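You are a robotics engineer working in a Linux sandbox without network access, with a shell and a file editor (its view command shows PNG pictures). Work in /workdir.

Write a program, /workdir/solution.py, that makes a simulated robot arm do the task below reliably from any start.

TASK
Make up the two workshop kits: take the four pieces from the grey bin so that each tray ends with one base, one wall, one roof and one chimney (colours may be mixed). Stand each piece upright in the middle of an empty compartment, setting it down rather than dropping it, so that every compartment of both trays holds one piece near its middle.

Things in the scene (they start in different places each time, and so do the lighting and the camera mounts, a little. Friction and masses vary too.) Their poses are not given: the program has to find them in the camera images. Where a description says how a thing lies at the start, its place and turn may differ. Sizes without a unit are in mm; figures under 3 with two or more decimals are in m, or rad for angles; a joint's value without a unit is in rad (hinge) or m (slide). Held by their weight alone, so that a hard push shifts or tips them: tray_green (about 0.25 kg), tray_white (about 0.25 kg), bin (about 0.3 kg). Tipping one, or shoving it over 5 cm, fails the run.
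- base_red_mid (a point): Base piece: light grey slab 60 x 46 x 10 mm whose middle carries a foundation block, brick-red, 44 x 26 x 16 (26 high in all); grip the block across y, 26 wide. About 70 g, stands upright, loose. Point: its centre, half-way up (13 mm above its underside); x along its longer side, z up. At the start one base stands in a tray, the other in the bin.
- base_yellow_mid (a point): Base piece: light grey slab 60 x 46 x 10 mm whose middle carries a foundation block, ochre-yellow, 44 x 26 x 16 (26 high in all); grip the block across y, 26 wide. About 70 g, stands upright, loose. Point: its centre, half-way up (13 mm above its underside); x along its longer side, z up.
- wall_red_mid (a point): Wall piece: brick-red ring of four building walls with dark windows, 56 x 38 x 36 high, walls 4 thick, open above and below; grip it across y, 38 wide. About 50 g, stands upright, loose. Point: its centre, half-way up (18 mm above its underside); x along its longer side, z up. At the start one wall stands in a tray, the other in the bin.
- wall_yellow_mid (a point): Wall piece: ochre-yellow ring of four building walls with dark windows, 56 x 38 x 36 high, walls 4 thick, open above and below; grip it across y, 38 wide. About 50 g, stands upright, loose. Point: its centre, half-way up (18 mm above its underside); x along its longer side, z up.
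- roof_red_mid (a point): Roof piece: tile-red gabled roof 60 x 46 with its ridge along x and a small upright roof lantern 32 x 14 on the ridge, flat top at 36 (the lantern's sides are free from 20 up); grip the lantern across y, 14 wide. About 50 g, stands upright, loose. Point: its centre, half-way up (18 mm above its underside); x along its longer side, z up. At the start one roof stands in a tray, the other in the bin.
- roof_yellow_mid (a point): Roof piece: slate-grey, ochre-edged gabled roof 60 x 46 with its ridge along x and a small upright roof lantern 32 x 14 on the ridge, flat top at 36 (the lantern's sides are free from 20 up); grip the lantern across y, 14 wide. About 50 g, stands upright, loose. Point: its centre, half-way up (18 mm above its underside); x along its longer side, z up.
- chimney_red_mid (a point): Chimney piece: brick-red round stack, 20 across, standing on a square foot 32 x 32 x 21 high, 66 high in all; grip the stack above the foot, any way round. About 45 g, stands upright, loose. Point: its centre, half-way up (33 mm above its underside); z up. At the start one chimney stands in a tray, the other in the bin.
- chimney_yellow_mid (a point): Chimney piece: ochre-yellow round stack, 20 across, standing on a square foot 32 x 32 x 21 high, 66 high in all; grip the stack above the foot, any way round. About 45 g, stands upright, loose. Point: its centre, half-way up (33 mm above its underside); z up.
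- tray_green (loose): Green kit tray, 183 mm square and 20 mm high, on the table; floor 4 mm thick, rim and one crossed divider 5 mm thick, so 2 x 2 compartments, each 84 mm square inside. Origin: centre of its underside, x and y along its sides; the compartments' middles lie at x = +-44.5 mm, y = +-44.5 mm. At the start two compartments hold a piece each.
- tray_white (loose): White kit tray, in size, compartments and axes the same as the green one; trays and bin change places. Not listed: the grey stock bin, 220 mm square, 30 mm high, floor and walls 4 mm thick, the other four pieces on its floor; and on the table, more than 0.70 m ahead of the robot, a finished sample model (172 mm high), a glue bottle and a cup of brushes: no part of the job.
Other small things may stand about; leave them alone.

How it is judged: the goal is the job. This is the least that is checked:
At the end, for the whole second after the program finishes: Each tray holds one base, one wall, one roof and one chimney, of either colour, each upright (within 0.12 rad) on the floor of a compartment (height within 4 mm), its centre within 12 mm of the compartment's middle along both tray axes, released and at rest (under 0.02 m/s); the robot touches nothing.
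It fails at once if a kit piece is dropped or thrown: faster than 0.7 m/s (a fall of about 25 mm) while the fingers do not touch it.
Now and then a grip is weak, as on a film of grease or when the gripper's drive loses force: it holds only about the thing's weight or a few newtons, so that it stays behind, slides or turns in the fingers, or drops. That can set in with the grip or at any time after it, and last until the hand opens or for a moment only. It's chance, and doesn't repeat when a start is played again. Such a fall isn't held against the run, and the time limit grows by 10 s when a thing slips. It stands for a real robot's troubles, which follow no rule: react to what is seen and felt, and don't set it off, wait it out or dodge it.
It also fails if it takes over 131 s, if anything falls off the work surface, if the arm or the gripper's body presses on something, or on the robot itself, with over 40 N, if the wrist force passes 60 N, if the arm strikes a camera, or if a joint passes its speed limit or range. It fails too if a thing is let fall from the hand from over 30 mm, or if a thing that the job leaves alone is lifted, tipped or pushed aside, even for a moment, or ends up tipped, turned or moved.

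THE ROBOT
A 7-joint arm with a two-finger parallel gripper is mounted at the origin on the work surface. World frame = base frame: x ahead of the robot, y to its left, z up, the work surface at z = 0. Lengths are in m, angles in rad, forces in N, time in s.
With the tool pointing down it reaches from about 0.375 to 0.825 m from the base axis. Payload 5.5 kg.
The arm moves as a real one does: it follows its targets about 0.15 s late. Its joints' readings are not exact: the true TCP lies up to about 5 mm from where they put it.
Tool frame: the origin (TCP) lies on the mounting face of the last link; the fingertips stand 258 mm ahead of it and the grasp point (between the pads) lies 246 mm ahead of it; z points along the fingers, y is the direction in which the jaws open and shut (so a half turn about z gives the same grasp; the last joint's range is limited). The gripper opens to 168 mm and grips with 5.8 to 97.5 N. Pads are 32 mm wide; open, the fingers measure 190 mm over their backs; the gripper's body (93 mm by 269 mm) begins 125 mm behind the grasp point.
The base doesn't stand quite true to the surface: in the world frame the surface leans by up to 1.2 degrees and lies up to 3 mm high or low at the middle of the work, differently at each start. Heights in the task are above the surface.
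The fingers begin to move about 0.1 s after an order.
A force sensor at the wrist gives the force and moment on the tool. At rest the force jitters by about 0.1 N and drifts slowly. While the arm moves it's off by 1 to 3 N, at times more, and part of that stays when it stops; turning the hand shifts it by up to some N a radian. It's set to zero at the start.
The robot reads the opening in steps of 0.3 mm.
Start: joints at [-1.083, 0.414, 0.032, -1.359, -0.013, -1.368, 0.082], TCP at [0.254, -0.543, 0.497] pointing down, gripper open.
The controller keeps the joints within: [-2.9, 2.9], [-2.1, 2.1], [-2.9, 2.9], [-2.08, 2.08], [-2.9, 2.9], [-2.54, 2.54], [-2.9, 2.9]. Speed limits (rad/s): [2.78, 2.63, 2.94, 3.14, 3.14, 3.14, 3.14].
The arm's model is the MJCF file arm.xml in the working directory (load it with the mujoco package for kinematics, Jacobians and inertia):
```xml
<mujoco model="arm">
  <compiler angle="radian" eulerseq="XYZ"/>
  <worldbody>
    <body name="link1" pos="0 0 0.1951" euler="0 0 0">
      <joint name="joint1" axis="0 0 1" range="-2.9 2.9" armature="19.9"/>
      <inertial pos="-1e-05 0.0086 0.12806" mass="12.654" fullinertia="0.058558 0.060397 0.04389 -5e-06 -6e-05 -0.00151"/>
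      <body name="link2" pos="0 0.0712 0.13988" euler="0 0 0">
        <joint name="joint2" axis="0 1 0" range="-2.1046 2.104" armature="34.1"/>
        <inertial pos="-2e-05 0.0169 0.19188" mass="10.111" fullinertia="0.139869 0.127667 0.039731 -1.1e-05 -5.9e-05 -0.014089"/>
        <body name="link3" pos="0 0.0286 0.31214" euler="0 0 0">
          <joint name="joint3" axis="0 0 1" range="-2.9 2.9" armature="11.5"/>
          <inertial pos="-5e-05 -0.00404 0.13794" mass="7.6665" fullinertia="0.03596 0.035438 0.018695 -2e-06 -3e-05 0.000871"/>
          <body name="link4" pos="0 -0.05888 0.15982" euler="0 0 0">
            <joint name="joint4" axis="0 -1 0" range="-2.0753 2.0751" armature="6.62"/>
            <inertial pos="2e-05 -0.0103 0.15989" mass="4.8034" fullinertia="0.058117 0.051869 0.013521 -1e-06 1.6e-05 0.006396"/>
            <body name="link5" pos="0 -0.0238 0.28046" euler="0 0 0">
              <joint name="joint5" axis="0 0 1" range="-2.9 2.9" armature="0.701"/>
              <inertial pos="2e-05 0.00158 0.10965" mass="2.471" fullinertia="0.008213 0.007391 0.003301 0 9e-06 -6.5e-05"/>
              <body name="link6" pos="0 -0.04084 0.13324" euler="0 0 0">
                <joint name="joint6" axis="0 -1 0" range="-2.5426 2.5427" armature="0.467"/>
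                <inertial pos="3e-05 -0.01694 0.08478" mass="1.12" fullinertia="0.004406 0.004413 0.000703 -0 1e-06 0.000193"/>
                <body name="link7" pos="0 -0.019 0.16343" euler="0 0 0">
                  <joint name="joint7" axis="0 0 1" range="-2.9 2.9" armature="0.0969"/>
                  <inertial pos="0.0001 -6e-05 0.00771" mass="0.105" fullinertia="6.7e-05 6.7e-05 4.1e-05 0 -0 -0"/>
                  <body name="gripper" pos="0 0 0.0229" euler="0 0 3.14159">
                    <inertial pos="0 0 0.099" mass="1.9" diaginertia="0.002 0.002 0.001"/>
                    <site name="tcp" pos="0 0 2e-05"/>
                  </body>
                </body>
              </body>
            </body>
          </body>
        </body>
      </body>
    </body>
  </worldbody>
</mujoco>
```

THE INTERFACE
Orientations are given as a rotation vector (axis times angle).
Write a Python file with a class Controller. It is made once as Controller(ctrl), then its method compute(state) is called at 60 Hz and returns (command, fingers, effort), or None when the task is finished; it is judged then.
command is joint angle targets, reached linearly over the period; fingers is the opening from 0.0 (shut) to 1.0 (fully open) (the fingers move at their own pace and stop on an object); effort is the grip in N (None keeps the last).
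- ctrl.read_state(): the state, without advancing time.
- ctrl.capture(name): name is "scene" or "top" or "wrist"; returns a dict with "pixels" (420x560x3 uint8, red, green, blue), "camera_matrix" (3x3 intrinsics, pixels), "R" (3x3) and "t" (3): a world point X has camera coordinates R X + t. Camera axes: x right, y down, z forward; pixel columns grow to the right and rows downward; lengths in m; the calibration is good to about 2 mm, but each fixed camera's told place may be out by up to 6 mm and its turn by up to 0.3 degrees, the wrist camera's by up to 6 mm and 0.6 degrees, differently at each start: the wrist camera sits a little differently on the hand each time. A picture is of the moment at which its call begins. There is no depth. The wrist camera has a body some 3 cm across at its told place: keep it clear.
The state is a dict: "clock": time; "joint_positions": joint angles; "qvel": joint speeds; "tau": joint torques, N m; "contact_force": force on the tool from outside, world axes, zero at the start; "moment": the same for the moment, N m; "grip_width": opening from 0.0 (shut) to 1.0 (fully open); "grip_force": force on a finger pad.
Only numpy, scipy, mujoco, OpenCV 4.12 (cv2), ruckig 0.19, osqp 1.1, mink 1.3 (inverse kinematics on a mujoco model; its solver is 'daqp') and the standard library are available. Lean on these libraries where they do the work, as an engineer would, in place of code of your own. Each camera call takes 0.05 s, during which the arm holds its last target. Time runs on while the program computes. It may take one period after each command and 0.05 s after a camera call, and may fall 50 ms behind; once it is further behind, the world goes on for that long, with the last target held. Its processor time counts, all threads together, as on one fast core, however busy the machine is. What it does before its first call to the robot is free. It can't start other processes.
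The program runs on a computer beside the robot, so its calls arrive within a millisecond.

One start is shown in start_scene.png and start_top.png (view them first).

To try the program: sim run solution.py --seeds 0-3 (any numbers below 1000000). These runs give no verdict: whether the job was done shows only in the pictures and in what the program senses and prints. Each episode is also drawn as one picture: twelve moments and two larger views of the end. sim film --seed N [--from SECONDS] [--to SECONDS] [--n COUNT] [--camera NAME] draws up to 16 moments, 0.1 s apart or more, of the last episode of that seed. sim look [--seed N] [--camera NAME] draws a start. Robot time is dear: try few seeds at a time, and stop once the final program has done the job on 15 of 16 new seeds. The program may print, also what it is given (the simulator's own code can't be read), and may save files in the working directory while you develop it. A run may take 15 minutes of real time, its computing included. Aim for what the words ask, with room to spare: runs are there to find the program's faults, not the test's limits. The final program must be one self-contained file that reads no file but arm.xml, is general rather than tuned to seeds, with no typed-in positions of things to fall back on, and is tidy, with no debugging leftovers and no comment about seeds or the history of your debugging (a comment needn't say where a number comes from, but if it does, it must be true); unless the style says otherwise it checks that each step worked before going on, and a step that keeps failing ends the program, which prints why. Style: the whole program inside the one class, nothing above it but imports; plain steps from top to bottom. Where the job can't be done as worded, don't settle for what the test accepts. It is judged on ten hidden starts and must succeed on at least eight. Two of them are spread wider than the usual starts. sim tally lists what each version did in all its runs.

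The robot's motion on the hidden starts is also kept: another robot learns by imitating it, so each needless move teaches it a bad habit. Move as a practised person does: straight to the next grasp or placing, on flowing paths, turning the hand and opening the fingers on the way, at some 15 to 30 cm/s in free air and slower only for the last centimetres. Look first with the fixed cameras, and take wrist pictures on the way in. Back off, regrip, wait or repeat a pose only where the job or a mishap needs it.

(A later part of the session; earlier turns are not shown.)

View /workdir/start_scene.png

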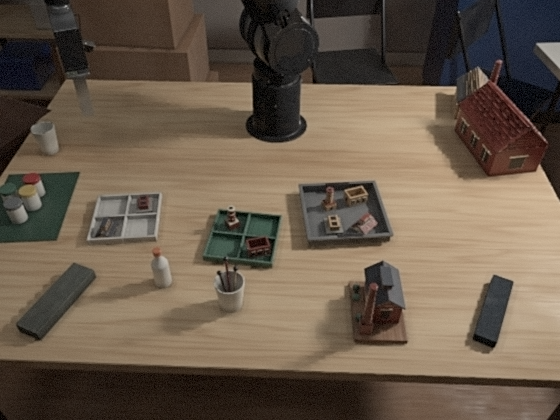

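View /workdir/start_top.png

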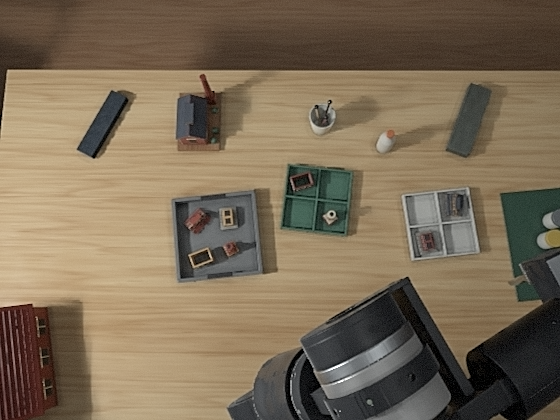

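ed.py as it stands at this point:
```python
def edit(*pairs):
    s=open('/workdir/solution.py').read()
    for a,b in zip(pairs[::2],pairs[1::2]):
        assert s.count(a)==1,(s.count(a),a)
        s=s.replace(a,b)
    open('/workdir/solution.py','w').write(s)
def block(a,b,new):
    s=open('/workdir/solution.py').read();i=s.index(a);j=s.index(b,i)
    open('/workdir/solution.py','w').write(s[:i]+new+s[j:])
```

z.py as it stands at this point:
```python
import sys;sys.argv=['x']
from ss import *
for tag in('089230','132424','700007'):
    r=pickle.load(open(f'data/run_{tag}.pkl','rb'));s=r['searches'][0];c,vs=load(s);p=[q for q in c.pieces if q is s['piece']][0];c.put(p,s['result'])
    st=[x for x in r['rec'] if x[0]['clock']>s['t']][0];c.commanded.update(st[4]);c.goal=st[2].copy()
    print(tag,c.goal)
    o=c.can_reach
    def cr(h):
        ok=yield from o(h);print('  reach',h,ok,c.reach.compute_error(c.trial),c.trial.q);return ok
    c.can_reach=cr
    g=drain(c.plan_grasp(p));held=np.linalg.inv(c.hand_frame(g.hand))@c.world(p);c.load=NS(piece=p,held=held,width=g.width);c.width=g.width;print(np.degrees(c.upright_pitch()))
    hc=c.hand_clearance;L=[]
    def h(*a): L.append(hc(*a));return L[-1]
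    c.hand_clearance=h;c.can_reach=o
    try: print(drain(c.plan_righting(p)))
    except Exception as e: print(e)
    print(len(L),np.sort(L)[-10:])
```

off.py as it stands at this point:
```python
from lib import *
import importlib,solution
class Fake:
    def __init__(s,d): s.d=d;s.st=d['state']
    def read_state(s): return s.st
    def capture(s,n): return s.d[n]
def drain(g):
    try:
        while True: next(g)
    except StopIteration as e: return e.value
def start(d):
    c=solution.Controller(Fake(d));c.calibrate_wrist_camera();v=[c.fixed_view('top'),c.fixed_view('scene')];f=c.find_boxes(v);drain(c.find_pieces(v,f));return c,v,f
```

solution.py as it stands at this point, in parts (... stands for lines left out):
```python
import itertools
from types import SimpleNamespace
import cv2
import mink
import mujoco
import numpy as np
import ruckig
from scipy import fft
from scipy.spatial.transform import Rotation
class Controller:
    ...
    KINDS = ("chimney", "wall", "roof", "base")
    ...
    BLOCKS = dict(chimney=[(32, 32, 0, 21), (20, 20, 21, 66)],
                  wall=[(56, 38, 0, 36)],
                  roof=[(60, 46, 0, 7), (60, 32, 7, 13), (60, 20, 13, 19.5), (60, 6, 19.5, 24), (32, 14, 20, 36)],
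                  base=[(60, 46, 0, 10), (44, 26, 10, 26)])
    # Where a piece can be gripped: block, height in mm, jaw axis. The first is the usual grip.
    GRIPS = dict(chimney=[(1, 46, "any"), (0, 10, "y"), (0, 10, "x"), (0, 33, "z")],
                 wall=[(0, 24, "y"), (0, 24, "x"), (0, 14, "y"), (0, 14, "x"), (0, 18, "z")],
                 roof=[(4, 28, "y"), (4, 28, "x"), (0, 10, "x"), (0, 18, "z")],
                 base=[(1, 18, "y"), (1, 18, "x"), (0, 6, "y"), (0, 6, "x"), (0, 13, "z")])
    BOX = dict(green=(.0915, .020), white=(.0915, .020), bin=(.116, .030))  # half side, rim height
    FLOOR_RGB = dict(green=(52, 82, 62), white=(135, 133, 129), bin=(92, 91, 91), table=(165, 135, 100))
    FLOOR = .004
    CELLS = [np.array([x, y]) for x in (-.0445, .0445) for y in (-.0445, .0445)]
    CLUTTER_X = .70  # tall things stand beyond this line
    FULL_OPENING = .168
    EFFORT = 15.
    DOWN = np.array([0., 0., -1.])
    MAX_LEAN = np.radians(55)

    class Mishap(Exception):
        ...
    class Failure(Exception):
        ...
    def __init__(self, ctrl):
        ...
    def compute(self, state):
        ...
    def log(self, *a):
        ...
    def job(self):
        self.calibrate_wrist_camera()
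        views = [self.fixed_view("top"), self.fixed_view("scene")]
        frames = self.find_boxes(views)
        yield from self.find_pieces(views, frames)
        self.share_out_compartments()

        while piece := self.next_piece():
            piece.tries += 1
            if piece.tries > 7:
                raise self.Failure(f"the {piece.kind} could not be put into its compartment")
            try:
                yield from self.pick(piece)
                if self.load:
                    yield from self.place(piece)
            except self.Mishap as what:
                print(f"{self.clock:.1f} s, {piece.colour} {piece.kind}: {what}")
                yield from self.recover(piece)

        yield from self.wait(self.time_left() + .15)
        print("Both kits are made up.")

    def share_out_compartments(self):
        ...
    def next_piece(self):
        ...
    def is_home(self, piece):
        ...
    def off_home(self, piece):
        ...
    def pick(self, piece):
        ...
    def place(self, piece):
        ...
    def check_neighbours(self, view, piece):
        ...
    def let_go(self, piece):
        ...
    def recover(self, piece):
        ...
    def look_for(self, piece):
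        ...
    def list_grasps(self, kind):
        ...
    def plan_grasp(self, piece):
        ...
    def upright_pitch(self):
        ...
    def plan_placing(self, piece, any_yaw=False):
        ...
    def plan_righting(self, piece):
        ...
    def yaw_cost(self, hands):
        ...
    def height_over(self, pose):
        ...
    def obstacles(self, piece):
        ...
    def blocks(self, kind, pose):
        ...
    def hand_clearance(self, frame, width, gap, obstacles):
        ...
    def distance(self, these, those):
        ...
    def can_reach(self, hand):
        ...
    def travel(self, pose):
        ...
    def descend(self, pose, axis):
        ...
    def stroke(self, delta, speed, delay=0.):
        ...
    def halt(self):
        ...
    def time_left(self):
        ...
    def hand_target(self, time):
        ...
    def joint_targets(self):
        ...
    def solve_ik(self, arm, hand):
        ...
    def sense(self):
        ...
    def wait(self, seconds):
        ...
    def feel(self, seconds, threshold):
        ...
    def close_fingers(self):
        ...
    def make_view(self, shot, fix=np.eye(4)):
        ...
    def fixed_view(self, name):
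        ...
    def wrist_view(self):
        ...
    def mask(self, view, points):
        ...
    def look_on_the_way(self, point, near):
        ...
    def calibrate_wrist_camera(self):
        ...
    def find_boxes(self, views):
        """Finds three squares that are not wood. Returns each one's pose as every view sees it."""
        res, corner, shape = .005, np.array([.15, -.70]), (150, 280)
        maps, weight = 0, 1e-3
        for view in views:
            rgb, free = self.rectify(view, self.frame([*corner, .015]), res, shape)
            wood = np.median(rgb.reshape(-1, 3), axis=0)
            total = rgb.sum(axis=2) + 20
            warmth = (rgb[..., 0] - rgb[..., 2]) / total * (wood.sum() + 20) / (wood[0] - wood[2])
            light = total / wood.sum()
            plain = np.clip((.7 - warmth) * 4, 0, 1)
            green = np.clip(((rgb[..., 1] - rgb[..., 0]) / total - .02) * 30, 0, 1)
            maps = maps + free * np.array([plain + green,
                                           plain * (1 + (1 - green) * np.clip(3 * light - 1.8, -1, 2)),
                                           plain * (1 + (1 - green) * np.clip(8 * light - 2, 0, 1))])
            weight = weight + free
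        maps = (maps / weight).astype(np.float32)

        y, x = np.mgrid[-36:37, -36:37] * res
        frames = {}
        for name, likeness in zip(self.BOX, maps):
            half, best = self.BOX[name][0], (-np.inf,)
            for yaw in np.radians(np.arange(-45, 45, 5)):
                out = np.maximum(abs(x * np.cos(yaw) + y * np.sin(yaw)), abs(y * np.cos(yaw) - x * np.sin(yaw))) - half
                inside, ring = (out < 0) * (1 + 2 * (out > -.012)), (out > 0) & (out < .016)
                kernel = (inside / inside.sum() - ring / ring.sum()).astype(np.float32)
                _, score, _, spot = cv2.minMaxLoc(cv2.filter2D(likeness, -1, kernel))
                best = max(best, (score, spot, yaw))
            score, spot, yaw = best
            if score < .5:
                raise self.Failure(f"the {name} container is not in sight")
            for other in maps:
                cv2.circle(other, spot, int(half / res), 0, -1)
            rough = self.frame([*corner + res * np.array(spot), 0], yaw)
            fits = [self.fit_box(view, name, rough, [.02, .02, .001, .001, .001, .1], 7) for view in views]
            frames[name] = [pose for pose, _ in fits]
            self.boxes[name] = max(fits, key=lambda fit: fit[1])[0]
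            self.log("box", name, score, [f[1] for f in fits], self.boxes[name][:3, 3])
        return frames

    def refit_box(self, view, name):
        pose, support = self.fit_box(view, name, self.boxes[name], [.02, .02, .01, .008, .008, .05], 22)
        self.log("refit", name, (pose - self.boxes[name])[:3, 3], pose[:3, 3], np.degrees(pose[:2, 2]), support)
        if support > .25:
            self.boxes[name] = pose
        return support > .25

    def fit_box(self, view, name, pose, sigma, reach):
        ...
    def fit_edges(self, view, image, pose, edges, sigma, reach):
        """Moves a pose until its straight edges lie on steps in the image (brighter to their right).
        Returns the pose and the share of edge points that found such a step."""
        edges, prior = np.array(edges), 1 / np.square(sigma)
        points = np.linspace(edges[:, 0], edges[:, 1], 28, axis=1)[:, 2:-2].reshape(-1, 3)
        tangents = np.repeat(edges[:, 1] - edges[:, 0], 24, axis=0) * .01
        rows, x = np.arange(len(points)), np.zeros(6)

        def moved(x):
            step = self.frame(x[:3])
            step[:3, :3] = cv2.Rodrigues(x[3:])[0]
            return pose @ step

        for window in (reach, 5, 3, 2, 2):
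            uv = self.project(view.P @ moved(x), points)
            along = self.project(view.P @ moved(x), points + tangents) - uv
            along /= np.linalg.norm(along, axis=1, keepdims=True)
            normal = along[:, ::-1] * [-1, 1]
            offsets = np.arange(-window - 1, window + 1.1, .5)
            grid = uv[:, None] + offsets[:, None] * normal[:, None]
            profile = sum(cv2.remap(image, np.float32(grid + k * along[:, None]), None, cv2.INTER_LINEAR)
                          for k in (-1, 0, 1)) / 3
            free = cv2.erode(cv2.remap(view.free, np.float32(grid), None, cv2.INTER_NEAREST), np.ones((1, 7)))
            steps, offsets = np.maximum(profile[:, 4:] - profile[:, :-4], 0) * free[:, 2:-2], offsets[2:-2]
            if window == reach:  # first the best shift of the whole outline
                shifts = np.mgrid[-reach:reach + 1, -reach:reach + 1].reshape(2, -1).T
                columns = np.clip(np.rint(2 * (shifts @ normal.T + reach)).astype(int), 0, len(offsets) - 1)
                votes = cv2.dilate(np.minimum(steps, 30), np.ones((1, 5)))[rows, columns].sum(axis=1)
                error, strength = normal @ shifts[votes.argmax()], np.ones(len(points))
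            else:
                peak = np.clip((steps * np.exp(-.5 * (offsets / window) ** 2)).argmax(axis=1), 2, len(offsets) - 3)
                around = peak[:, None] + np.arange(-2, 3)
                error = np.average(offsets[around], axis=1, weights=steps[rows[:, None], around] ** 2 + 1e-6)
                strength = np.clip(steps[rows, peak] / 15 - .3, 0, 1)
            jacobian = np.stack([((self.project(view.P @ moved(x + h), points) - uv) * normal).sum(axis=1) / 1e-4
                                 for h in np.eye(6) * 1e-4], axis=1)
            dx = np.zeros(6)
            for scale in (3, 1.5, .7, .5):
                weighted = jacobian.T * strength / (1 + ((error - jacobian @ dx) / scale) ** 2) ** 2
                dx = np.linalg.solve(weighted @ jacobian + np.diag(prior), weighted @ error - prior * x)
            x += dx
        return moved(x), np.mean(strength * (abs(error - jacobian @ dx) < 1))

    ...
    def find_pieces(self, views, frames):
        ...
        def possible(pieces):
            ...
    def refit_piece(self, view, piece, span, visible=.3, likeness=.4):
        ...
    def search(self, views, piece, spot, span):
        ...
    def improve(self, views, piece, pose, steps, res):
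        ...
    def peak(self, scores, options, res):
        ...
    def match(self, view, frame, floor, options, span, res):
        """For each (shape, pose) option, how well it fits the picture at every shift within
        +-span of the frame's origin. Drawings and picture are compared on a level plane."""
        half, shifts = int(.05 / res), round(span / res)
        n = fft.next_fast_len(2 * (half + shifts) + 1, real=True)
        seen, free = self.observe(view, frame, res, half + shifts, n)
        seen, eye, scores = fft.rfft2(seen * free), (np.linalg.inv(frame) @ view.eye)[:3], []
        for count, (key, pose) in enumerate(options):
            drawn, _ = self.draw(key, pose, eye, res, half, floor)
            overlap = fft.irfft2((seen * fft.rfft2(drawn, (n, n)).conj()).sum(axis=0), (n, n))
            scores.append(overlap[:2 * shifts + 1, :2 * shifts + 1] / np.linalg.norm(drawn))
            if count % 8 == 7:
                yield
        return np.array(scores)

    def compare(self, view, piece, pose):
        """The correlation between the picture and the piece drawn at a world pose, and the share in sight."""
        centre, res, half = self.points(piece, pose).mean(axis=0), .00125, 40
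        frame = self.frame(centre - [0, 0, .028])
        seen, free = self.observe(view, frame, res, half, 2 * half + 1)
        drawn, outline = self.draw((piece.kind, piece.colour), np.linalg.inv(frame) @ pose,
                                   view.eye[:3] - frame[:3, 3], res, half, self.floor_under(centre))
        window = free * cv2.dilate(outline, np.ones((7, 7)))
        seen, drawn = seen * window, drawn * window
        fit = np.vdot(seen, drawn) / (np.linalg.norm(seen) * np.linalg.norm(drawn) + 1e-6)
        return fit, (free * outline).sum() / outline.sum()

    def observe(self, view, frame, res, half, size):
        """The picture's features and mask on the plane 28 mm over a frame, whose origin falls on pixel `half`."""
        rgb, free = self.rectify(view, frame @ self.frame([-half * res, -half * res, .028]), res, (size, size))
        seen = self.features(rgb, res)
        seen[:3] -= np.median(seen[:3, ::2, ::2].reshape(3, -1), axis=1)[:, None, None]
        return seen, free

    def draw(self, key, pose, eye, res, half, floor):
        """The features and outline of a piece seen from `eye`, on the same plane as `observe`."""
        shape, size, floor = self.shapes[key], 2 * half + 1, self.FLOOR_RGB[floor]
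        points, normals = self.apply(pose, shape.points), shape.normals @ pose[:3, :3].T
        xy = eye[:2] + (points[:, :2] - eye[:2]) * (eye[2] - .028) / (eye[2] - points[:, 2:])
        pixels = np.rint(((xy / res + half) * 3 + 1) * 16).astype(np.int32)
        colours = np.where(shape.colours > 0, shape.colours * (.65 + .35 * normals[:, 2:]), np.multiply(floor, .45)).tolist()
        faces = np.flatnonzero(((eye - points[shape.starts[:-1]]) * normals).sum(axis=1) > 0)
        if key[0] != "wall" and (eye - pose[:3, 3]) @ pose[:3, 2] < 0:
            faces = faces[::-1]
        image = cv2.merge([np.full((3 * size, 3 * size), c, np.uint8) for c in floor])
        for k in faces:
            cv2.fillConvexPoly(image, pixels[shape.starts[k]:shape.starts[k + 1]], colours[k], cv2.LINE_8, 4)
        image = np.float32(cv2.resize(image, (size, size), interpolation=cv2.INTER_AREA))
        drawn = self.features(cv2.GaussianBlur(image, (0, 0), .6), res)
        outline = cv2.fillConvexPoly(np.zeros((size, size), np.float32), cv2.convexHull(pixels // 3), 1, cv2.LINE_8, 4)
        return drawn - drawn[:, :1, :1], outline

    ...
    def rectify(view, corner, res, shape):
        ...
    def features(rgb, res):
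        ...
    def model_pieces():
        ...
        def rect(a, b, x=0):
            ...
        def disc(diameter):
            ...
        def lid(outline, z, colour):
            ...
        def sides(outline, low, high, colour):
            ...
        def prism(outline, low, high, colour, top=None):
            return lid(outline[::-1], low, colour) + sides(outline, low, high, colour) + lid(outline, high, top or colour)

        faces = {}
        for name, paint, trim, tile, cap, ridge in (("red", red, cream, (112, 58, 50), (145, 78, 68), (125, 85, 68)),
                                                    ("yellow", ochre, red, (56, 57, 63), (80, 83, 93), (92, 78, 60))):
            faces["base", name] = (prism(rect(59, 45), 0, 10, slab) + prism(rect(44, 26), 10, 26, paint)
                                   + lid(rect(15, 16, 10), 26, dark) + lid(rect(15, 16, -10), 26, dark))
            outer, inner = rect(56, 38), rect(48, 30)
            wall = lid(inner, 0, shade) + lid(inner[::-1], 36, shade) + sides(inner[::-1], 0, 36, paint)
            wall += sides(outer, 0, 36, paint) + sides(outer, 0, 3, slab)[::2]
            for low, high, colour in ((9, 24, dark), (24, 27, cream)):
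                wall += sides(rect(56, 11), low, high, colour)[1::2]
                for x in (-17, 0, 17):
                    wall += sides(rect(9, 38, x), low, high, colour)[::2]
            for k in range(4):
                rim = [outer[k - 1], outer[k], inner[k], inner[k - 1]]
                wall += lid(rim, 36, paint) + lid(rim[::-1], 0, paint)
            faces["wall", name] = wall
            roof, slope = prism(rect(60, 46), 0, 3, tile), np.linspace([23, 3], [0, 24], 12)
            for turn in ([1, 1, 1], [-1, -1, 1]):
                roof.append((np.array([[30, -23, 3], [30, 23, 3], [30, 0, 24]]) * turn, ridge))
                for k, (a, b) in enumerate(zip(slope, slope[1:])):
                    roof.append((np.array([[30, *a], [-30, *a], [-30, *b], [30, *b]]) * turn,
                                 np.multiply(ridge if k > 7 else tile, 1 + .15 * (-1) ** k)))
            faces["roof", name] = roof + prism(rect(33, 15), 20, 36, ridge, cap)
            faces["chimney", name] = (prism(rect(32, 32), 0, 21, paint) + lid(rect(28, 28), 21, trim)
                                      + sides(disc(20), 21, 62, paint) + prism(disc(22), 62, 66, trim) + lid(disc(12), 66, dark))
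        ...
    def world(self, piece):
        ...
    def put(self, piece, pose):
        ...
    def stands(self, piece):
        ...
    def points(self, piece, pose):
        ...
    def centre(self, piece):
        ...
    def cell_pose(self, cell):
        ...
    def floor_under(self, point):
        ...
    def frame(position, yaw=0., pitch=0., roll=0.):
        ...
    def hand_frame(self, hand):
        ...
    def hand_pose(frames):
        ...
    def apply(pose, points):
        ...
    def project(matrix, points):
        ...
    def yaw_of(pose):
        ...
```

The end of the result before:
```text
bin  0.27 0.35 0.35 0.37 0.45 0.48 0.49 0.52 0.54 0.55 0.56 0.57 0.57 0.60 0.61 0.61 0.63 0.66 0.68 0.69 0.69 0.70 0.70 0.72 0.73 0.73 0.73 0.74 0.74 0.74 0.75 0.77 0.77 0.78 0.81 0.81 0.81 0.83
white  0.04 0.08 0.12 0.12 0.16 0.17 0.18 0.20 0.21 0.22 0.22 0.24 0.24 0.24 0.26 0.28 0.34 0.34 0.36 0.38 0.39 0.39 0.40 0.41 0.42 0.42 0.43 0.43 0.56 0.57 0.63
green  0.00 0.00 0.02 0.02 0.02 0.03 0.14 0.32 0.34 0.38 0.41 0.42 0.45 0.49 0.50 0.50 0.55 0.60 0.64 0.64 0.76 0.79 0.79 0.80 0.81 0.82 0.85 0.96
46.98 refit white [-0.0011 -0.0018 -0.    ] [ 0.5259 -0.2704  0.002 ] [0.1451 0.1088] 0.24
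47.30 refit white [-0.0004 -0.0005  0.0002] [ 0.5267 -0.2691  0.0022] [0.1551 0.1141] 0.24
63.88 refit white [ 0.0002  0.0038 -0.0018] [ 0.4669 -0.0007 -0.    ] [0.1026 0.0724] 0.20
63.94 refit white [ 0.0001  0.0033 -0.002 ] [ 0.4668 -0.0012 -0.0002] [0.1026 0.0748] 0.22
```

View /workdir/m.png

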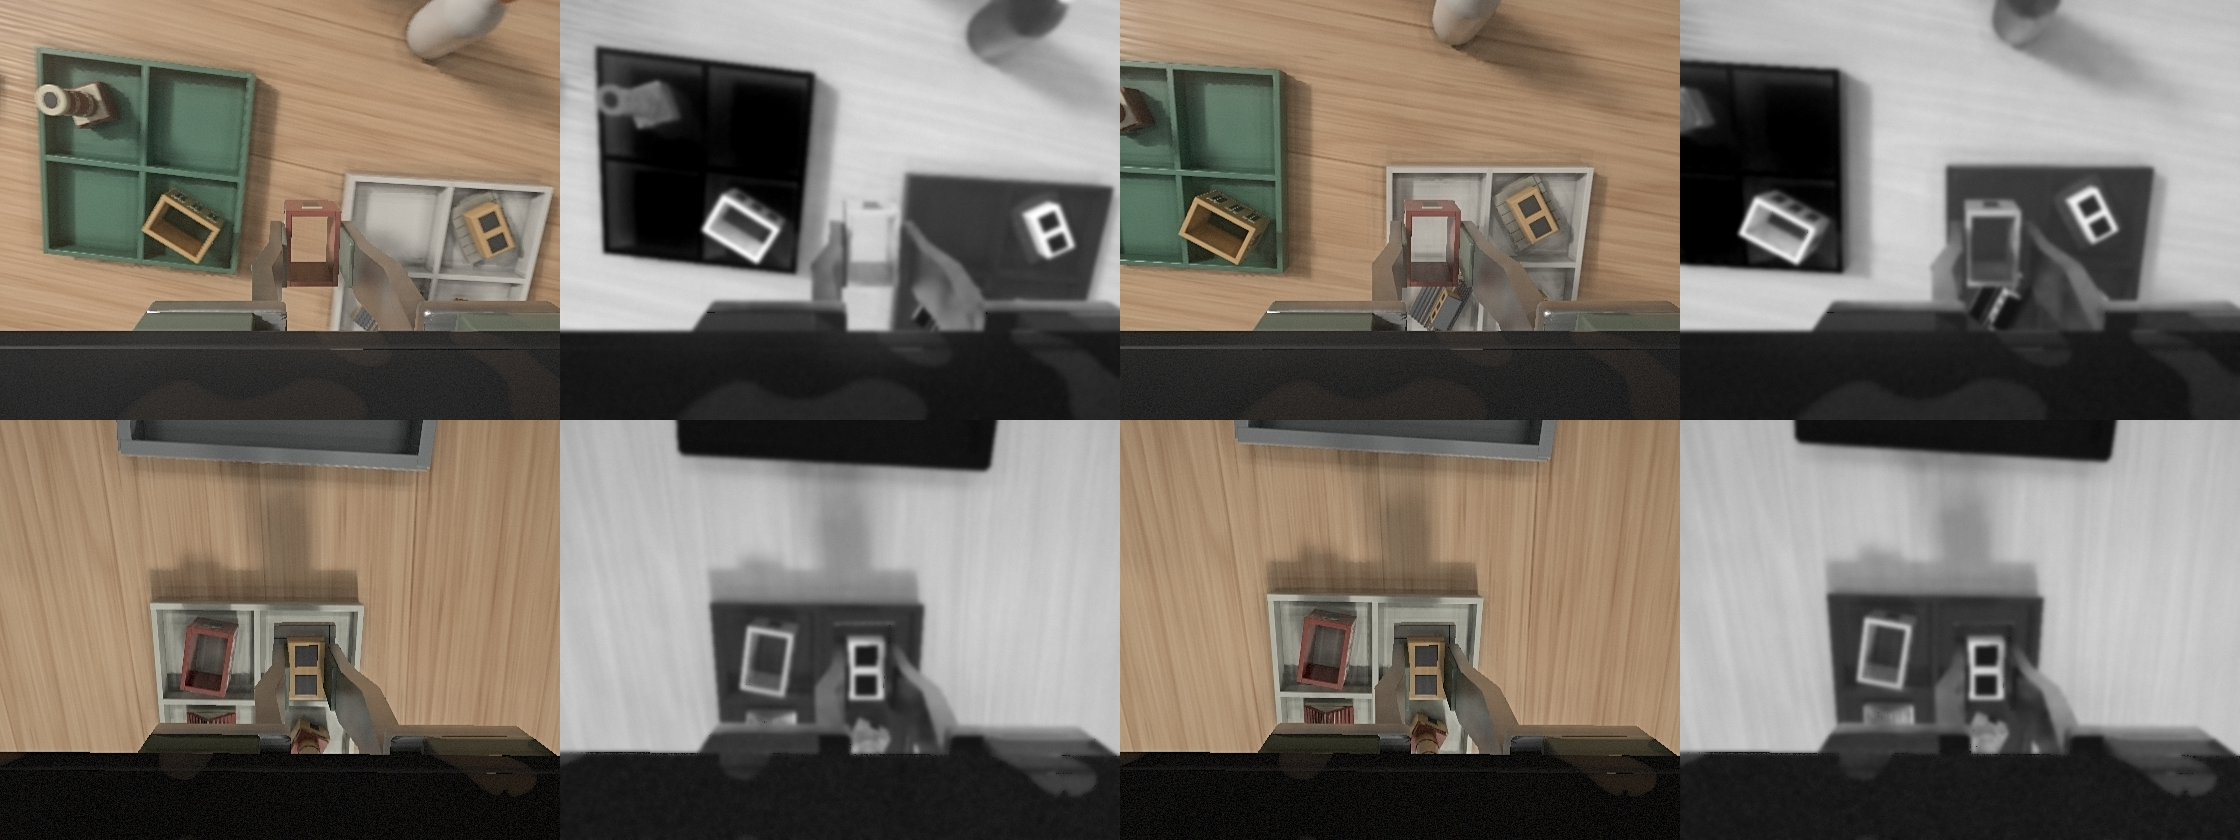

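```bash
cd /workdir; python - <<'E'
from ed import *
edit('offsets = np.arange(-window - 1, window + 1.1, .5)','offsets = np.arange(-window - 1.5, window + 1.6, .5)',
'''            steps, offsets = np.maximum(profile[:, 4:] - profile[:, :-4], 0) * free[:, 2:-2], offsets[2:-2]''',
'''            steps, offsets = np.maximum(profile[:, 6:] - profile[:, :-6], 0) * free[:, 3:-3], offsets[3:-3]''',
'strength = np.clip(steps[rows, peak] / 15 - .3, 0, 1)','strength = np.clip(steps[rows, peak] / 10 - .6, 0, 1)',
'''        return moved(x), np.mean(strength * (abs(error - jacobian @ dx) < 1))''',
'''        found = np.sum(strength * (abs(error - jacobian @ dx) < 1))
        return moved(x), found / max(free.min(axis=1).sum(), .4 * len(points))''',
'''        Returns the pose and the share of edge points that found such a step."""''','''        Returns the pose and the share of the edge points in sight that found such a step."""''',
'''        if support > .25:
            self.boxes[name] = pose
        return support > .25''','''        if support > .6:
            self.boxes[name] = pose
        return support > .6''',
'''            self.boxes[name] = max(fits, key=lambda fit: fit[1])[0]''','''            self.boxes[name] = frames[name][0] if fits[0][1] > .6 else frames[name][1]''',
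'''                                      + sides(disc(20), 21, 62, paint) + prism(disc(22), 62, 66, trim) + lid(disc(12), 66, dark))''',
'''                                      + sides(rect(32, 32), 19, 21, trim) + sides(disc(20), 21, 61, paint)
                                      + sides(disc(20), 31, 33, trim) + sides(disc(20), 47, 49, trim)
                                      + prism(disc(22), 61, 66, trim) + lid(disc(12), 66, dark))''',
'''        if key[0] != "wall" and (eye - pose[:3, 3]) @ pose[:3, 2] < 0:
            faces = faces[::-1]
''','''        if key[0] != "wall" and (eye - pose[:3, 3]) @ pose[:3, 2] < 0:  # from below, the upper parts are behind
            faces = sorted(faces, key=lambda k: -shape.points[shape.starts[k]:shape.starts[k + 1], 2].max())
''')
E
python - <<'E'
from ed import *
edit('''faces = sorted(faces, key=lambda k: -shape.points[shape.starts[k]:shape.starts[k + 1], 2].max())''','''faces = sorted(faces, key=lambda k: -shape.points[shape.starts[k]:shape.starts[k + 1], 2].max())''')
E
cat >> off.py <<'E'
def replay(f):
    r=pickle.load(open(f,'rb'));P=r['pics'];d={p['name']:p for p in P[:3]};d['state']=P[0]['state'];c,v,fr=start(d)
    def views(tmax=1e9):
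        for p in P[3:-2]:
            if p['state']['clock']>tmax:break
            c.ctrl.d={'wrist':p};c.ctrl.st=p['state'];c.sense();yield drain(c.wrist_view())
    return r,c,views
E
cat > z.py <<'E'
from off import *
L=[];solution.Controller.log=lambda s,*a: L.append(a)
ims=[];S={};F={}
for f in glob.glob('*/run_*.pkl'):
    r,c,views=replay(f)
    for v in views():
        for n,b in c.boxes.items():
            if np.linalg.norm(b[:2,3]-c.hand[:2])<.17 and abs(c.hand[4:]).max()<.2:
                ok=c.refit_box(v,n);S.setdefault(n,[]).append(L[-1][-1])
                for p in c.pieces:
                    if ok and p.box==n and (p.kind,p.colour)==('roof','yellow'):
                        k=len(L);drain(c.refit_piece(v,p,.012,visible=.9,likeness=.3))
                        if len(L)>k:
                            F.setdefault(n,[]).append(L[-1][-3]);w=c.rectify(v,c.world(p)@c.frame([-.045,-.04,.022]),.0004,(225,200))[0];w=np.clip(w*1.6,0,255).astype(np.uint8);cv2.putText(w,'%.2f'%L[-1][-3],(3,15),0,.5,(255,255,0));ims.append(w)
for n in S:print(n,np.sort(S[n]).round(2))
for n in F:print(n,np.sort(F[n]).round(2))
tile(ims[:45],9)
print(np.sort([a[2] for a in L if a[0]=='calib']))
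E
export OMP_NUM_THREADS=1 OPENBLAS_NUM_THREADS=1; python z.py
```

View /workdir/m.png

```text
bin [0.82 0.86 0.95 0.97 0.97 0.98 0.99 1.   1.   1.   1.   1.   1.   1.   1.   1.   1.   1.   1.   1.   1.   1.01 1.01 1.01 1.01 1.01 1.01 1.01 1.01 1.01 1.01 1.01 1.01
 1.02 1.02 1.02 1.02 1.02 1.02 1.02 1.02 1.02 1.02 1.03 1.03 1.03 1.03 1.03 1.03 1.03 1.04 1.09]
white [0.27 0.38 0.45 0.6  0.61 0.68 0.7  0.73 0.73 0.75 0.75 0.76 0.79 0.81 0.82 0.82 0.82 0.83 0.86 0.86 0.88 0.89 0.9  0.91 0.93 0.94 0.95 0.96 0.97 0.98 0.99 1.   1.
 1.01 1.02 1.02 1.04 1.07]
green [0.34 0.63 0.72 0.73 0.76 0.84 0.96 0.97 0.98 0.98 0.98 0.99 0.99 0.99 1.   1.   1.   1.   1.   1.   1.   1.   1.   1.   1.   1.   1.   1.   1.   1.01 1.01 1.01 1.01
 1.01 1.02 1.02 1.04 1.04 1.05]
white [0.31 0.35 0.44 0.45 0.45 0.45 0.47 0.48 0.51 0.53 0.54 0.54 0.56 0.64 0.66]
green [0.54 0.54 0.55 0.55 0.56 0.57 0.61 0.61 0.62]
bin [0.56 0.6  0.61 0.61 0.65]
[0.9761 0.9896 1.     1.     1.     1.     1.     1.     1.     1.    ]
```

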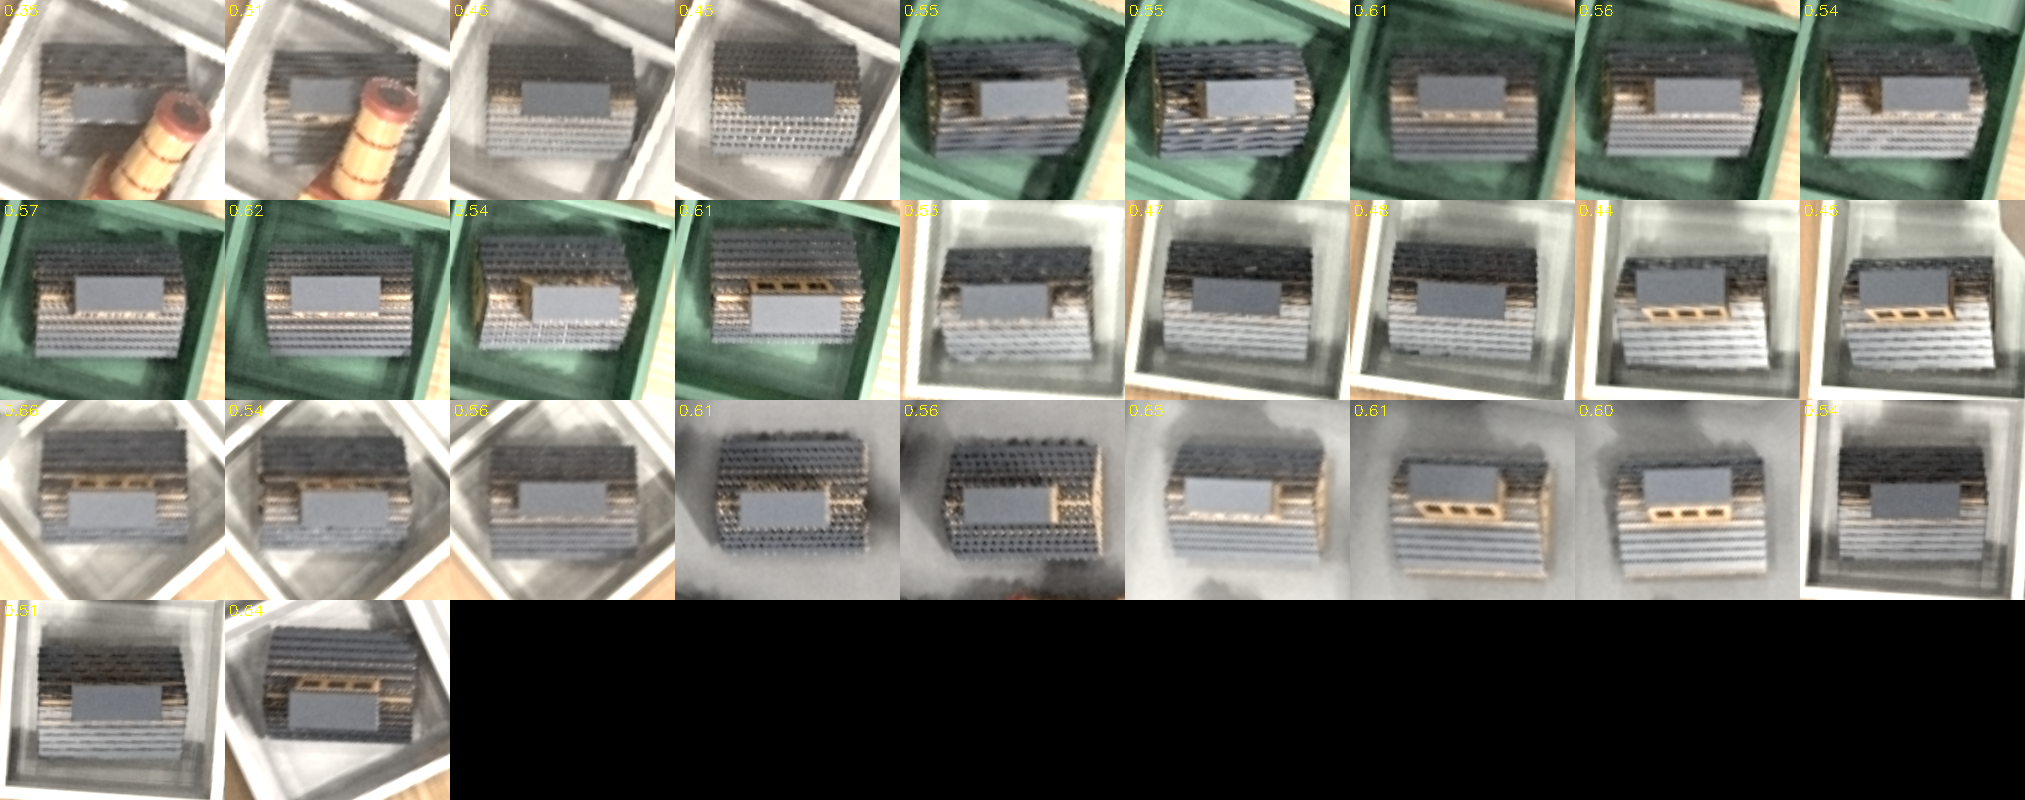

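```bash
cd /workdir; cat > z.py <<'E'
from off import *
import copy
L=[];solution.Controller.log=lambda s,*a: L.append(a)
ims=[]
for f in glob.glob('*/run_*.pkl'):
    r,c,views=replay(f)
    for col in('yellow','red'):
      for sg in(1,-1):
        sh=copy.deepcopy(c.shapes['roof',col]);m=abs(abs(sh.normals[:,1])-.67)<.1;sh.colours[m]*=np.where(sh.normals[m,1:2]*sg>0,1.6,.85);c.shapes['roof',col+str(sg)]=sh
    for v in views():
        for n,b in c.boxes.items():
            if np.linalg.norm(b[:2,3]-c.hand[:2])<.17 and abs(c.hand[4:]).max()<.2:
                ok=c.refit_box(v,n);s=L[-1][-1]
                if s<.76:
                    im=(v.rgb*(.7+.3*v.free[...,None])).astype(np.uint8)[:330];cv2.putText(im,'%s %.2f'%(n,s),(3,15),0,.6,(255,255,0))
                    h=c.BOX[n][0];cv2.polylines(im,[c.project(v.P@c.boxes[n],np.array([[h,h,.02],[-h,h,.02],[-h,-h,.02],[h,-h,.02]])).round().astype(np.int32)],True,(255,0,0));ims.append(im)
                for p in c.pieces:
                    if ok and p.box==n and (p.kind,p.colour)==('roof','yellow'):
                        o=[]
                        for col in('yellow','yellow1','yellow-1'):
                            q=copy.deepcopy(p);q.colour=col;k=len(L);drain(c.refit_piece(v,q,.012,visible=.9,likeness=.2))
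                            if len(L)>k:o.append('%.2f %s %.0f'%(L[-1][-3],(q.pose[:2,3]*1000).round(),np.degrees(c.yaw_of(q.pose))))
                        if o:print(f[-10:-4],n,' | '.join(o))
tile(ims[:16],4)
E
export OMP_NUM_THREADS=1 OPENBLAS_NUM_THREADS=1; python z.py
```

View /workdir/m.png

```text
527461 white 0.35 [-40.  36.] -26 | 0.38 [-40.  36.] -26 | 0.20 [-43.  45.] 0
527461 white 0.31 [-40.  36.] -26 | 0.32 [-40.  36.] -26 | 0.23 [-40.  36.] -26
527461 white 0.45 [-39.  36.] -26 | 0.54 [-40.  35.] -26 | 0.32 [-38.  37.] -26
527461 white 0.46 [-39.  36.] -26 | 0.53 [-39.  36.] -26 | 0.32 [-38.  37.] -26
722336 green 0.55 [41. 48.] 68 | 0.57 [42. 47.] 64 | 0.49 [41. 48.] 68
722336 green 0.55 [41. 48.] 64 | 0.56 [41. 48.] 64 | 0.49 [41. 48.] 68
959181 green 0.61 [48. 48.] 76 | 0.65 [48. 47.] 76 | 0.55 [47. 48.] 76
959181 green 0.56 [48. 48.] 76 | 0.61 [48. 47.] 76 | 0.50 [48. 48.] 76
959181 green 0.54 [48. 48.] 76 | 0.62 [48. 47.] 76 | 0.47 [48. 48.] 76
959181 green 0.57 [48. 48.] 76 | 0.64 [48. 47.] 76 | 0.50 [48. 48.] 76
959181 green 0.62 [48. 48.] 76 | 0.65 [48. 47.] 76 | 0.57 [48. 48.] 76
959181 green 0.54 [48. 47.] 76 | 0.58 [48. 47.] 76 | 0.51 [48. 48.] 76
959181 green 0.60 [51. 48.] 76 | 0.59 [51. 46.] 72 | 0.62 [51. 48.] 76
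153288 white 0.53 [-49.  49.] -4 | 0.65 [-50.  49.] -4 | 0.37 [-52.  64.] 0
153288 white 0.47 [-49.  50.] -8 | 0.61 [-49.  50.] -4 | 0.45 [-56.  64.] 0
153288 white 0.48 [-49.  50.] -8 | 0.62 [-49.  50.] -8 | 0.41 [-56.  64.] 0
153288 white 0.44 [-50.  51.] -4 | 0.57 [-50.  51.] -4 | 0.35 [-57.  60.] 0
153288 white 0.45 [-50.  51.] -4 | 0.59 [-50.  51.] -4 | 0.30 [-54.  60.] 0
132424 white 0.66 [-45.  45.] 40 | 0.69 [-44.  44.] 36 | 0.56 [-45.  45.] 40
132424 white 0.54 [-44.  44.] 40 | 0.62 [-44.  44.] 40 | 0.43 [-45.  45.] 40
132424 white 0.56 [-44.  44.] 40 | 0.60 [-44.  44.] 40 | 0.45 [-46.  44.] 40
725156 bin 0.61 [-47. -46.] 68 | 0.57 [-46. -46.] 68 | 0.55 [-48. -45.] 68
725156 bin 0.57 [-48. -46.] 68 | 0.52 [-48. -45.] 64 | 0.45 [-48. -46.] 68
089230 bin 0.65 [-45. -54.] -11 | 0.66 [-45. -55.] -11 | 0.48 [-45. -54.] -11
089230 bin 0.62 [-44. -54.] -7 | 0.64 [-44. -54.] -7 | 0.54 [-44. -53.] -7
089230 bin 0.60 [-46. -54.] -7 | 0.66 [-45. -54.] -7 | 0.49 [-45. -52.] -8
682739 white 0.54 [-46.  48.] -4 | 0.66 [-46.  48.] -4 | 0.43 [-57.  64.] 0
682739 white 0.51 [-46.  48.] -4 | 0.63 [-46.  48.] -4 | 0.38 [-56.  64.] 0
263030 white 0.64 [-42.  46.] 25 | 0.58 [-42.  46.] 25 | 0.64 [-42.  46.] 29
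```

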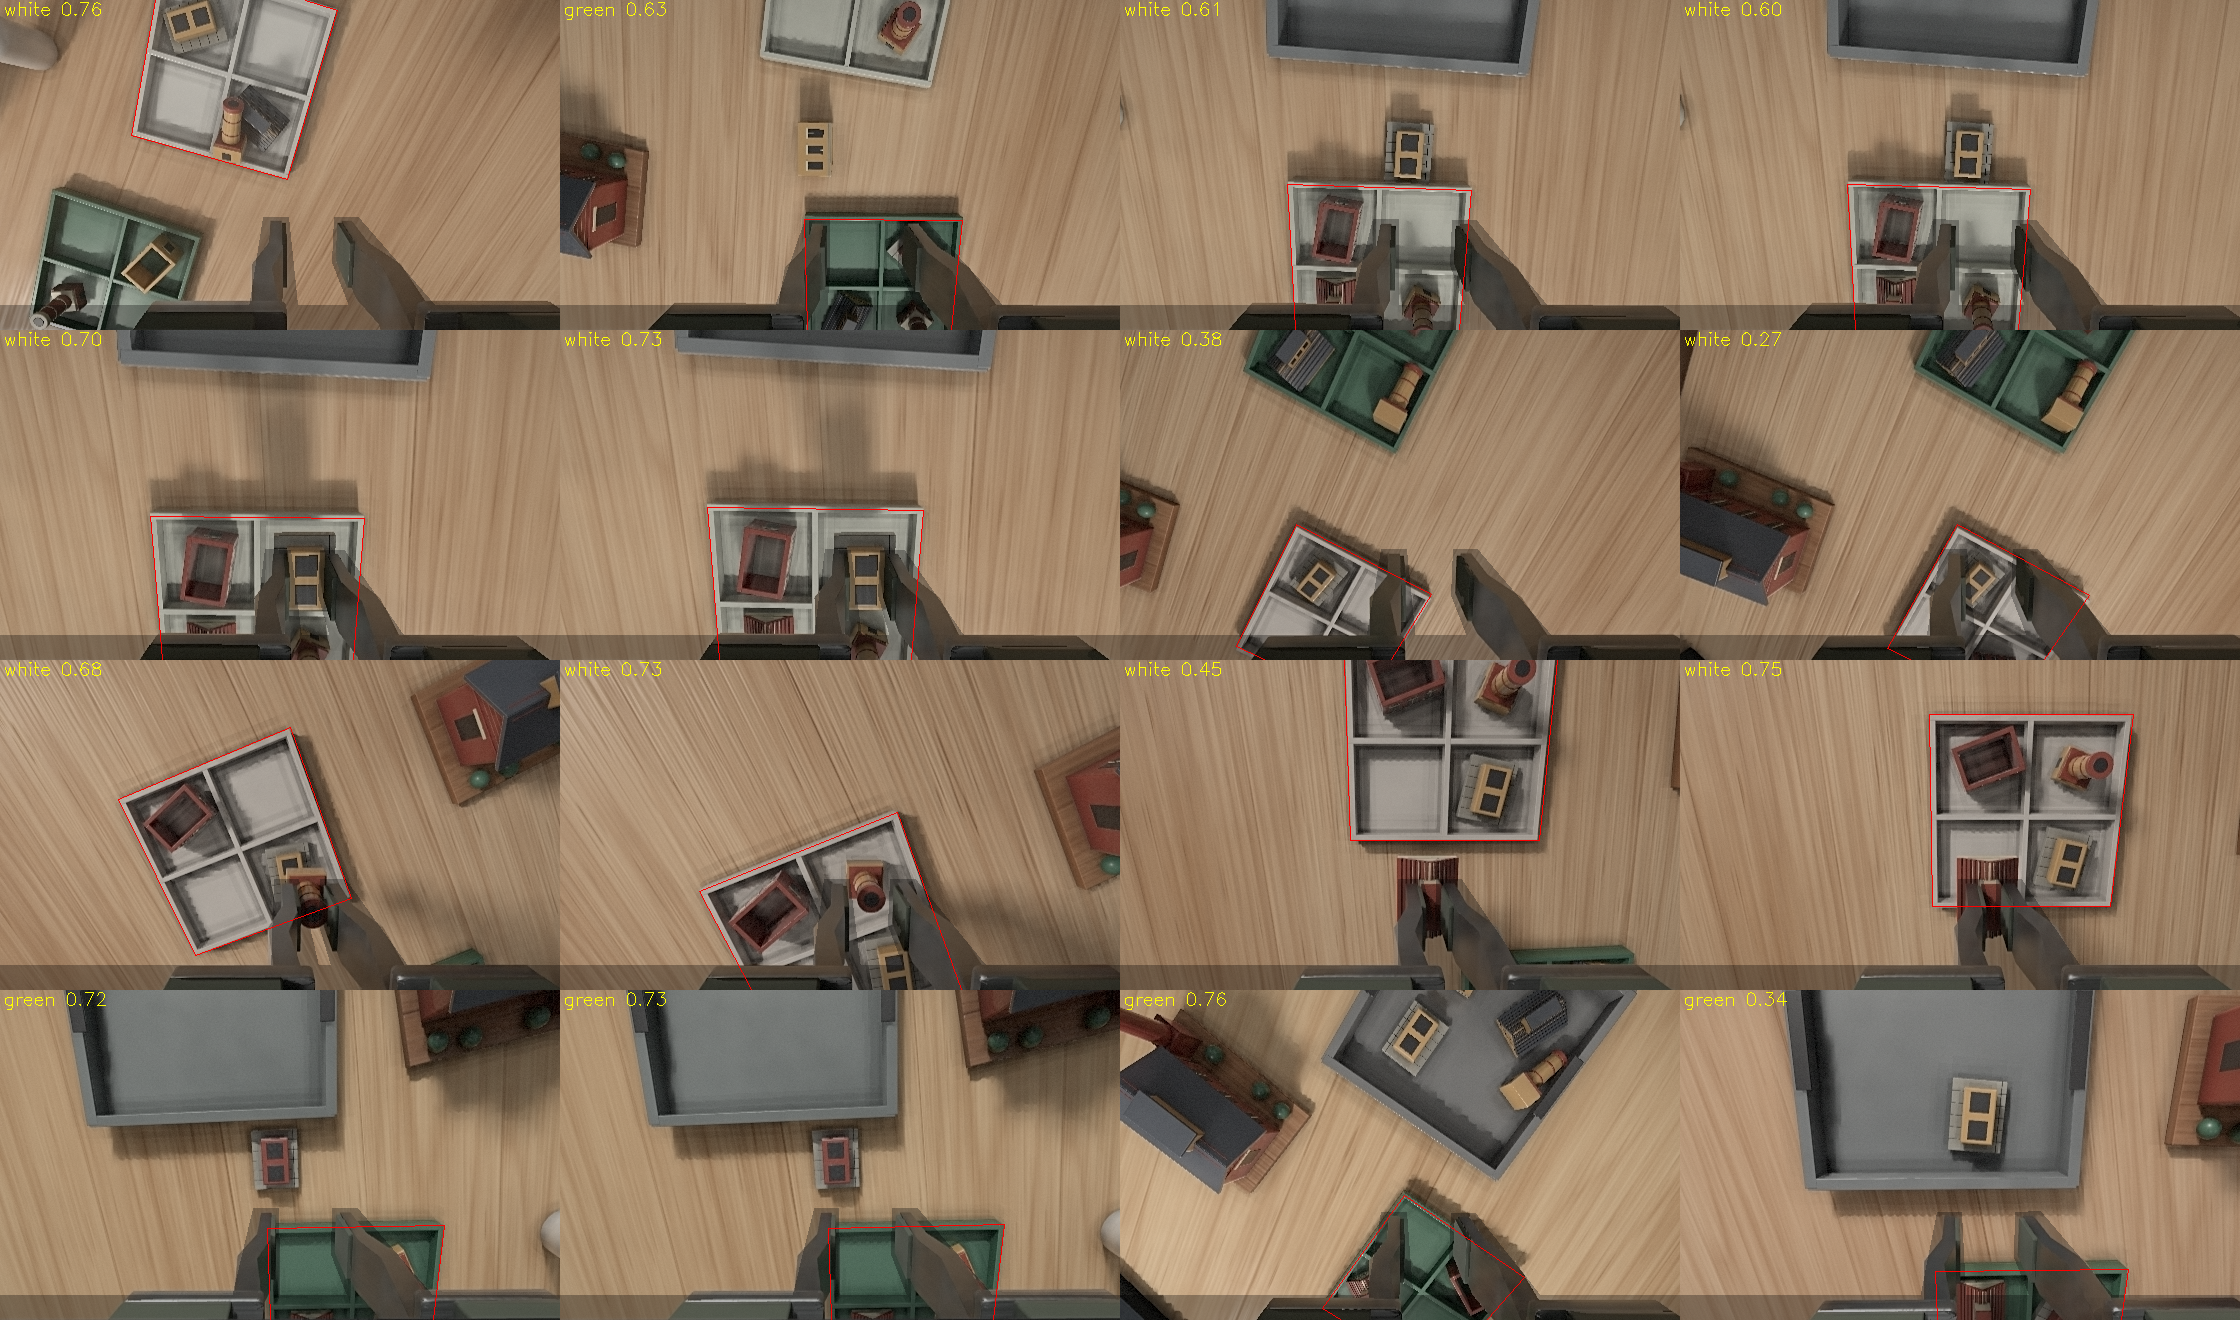

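```bash
cd /workdir; python - <<'E'
from ed import *
edit('steps[rows, peak] / 10 - .6','steps[rows, peak] / 6 - .7',
'''        frames = self.find_boxes(views)
''','''        frames = self.find_boxes(views)
        self.find_light(views[0], frames)
''',
'''    def refit_box(self''','''    def find_light(self, view, frames):
        """Which way the main light lies, and how strong it is, from the shadows beside the containers."""
        sides = np.array([[1, 0, 0], [0, 1, 0], [-1, 0, 0], [0, -1, 0]])
        towards = []
        for name, (half, rim) in self.BOX.items():
            pose = frames[name][0]
            points = sides[:, None] * (half + rim / 3) + np.roll(sides, 1, axis=0)[:, None] * np.linspace(-.05, .05, 9)[:, None]
            red = cv2.remap(view.smooth, np.float32(self.project(view.P @ pose, points)), None, cv2.INTER_LINEAR)[..., 0]
            towards.append(pose[:3, :3] @ (np.log(np.median(red, axis=1) + 1) @ sides))
        self.light = self.KL * np.median(towards, axis=0)

    def refit_box(self''',
'''        seen, eye, scores = fft.rfft2(seen * free), (np.linalg.inv(frame) @ view.eye)[:3], []
''','''        seen, scores = fft.rfft2(seen * free), []
        eye, light = (np.linalg.inv(frame) @ view.eye)[:3], self.light @ frame[:3, :3]
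''','self.draw(key, pose, eye, res, half, floor)','self.draw(key, pose, eye, light, res, half, floor)',
'view.eye[:3] - frame[:3, 3], res,','view.eye[:3] - frame[:3, 3], self.light, res,',
'def draw(self, key, pose, eye, res,','def draw(self, key, pose, eye, light, res,',
'''        colours = np.where(shape.colours > 0, shape.colours * (.65 + .35 * normals[:, 2:]), np.multiply(floor, .45)).tolist()
''','''        shading = (.65 + .35 * normals[:, 2:]) * np.exp(normals @ light[:, None])
        colours = np.where(shape.colours > 0, shape.colours * shading, np.multiply(floor, .45)).tolist()
''','    FLOOR = .004\n','    FLOOR = .004\n    KL = .8\n')
E
sed -i 's/f=c.find_boxes(v);/f=c.find_boxes(v);c.find_light(v[0],f);/' off.py
cat > z.py <<'E'
from off import *
import copy
from multiprocessing import Pool
L=[];solution.Controller.log=lambda s,*a: L.append(a)
KS=(0,.4,.7,1,1.4)
def one(f):
    solution.Controller.KL=1;r,c,views=replay(f);base=c.light.copy();print(f,base);out=[]
    for v in views():
        for n,b in c.boxes.items():
            if np.linalg.norm(b[:2,3]-c.hand[:2])<.17 and abs(c.hand[4:]).max()<.2 and c.refit_box(v,n):
                for p in c.pieces:
                    if p.box==n:
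                        o=[]
                        for k in KS:
                            c.light=k*base;q=copy.deepcopy(p);j=len(L);drain(c.refit_piece(v,q,.012,visible=.9,likeness=.2))
                            if len(L)>j:o.append(L[-1][-3])
                        if len(o)==5 and max(o)>.42:out.append(((p.kind,p.colour),o))
    return out
with Pool(4) as pl: R=sum(pl.map(one,glob.glob('*/run_*.pkl')),[])
for k in sorted({r[0] for r in R}):
    a=np.array([r[1] for r in R if r[0]==k]);print(k,len(a),a.mean(0).round(2),np.percentile(a,10,axis=0).round(2))
E
export OMP_NUM_THREADS=1 OPENBLAS_NUM_THREADS=1; python z.py
```

```text
data/run_153288.pkl [-0.2019  0.4962  0.    ]
s1/run_700007.pkl [ 0.0008  0.5277 -0.    ]
data/run_527461.pkl [ 0.4906  0.4406 -0.    ]
s1/run_132424.pkl [ 0.0011  0.4476 -0.    ]
s1/run_089230.pkl [0.6865 0.5611 0.    ]
data/run_722336.pkl [-0.0889  0.5567 -0.    ]
s1/run_725156.pkl [-0.0015  0.5774  0.    ]
old/run_263030.pkl [ 0.6038  0.2324 -0.    ]
data/run_959181.pkl [-0.4484  0.4603 -0.    ]
old/run_682739.pkl [-0.176   0.4711  0.    ]
('base', 'red') 40 [0.75 0.76 0.76 0.76 0.76] [0.71 0.71 0.71 0.71 0.71]
('base', 'yellow') 28 [0.74 0.74 0.74 0.74 0.74] [0.65 0.66 0.66 0.66 0.66]
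('chimney', 'red') 18 [0.77 0.77 0.77 0.77 0.76] [0.71 0.73 0.72 0.71 0.7 ]
('chimney', 'yellow') 17 [0.78 0.78 0.78 0.78 0.78] [0.72 0.72 0.71 0.7  0.68]
('roof', 'red') 36 [0.78 0.78 0.78 0.78 0.77] [0.74 0.74 0.74 0.73 0.73]
('roof', 'yellow') 27 [0.55 0.59 0.6  0.61 0.63] [0.45 0.51 0.54 0.56 0.56]
('wall', 'red') 27 [0.7  0.72 0.72 0.73 0.73] [0.61 0.61 0.62 0.63 0.64]
('wall', 'yellow') 22 [0.77 0.78 0.78 0.79 0.78] [0.71 0.74 0.74 0.74 0.72]
```

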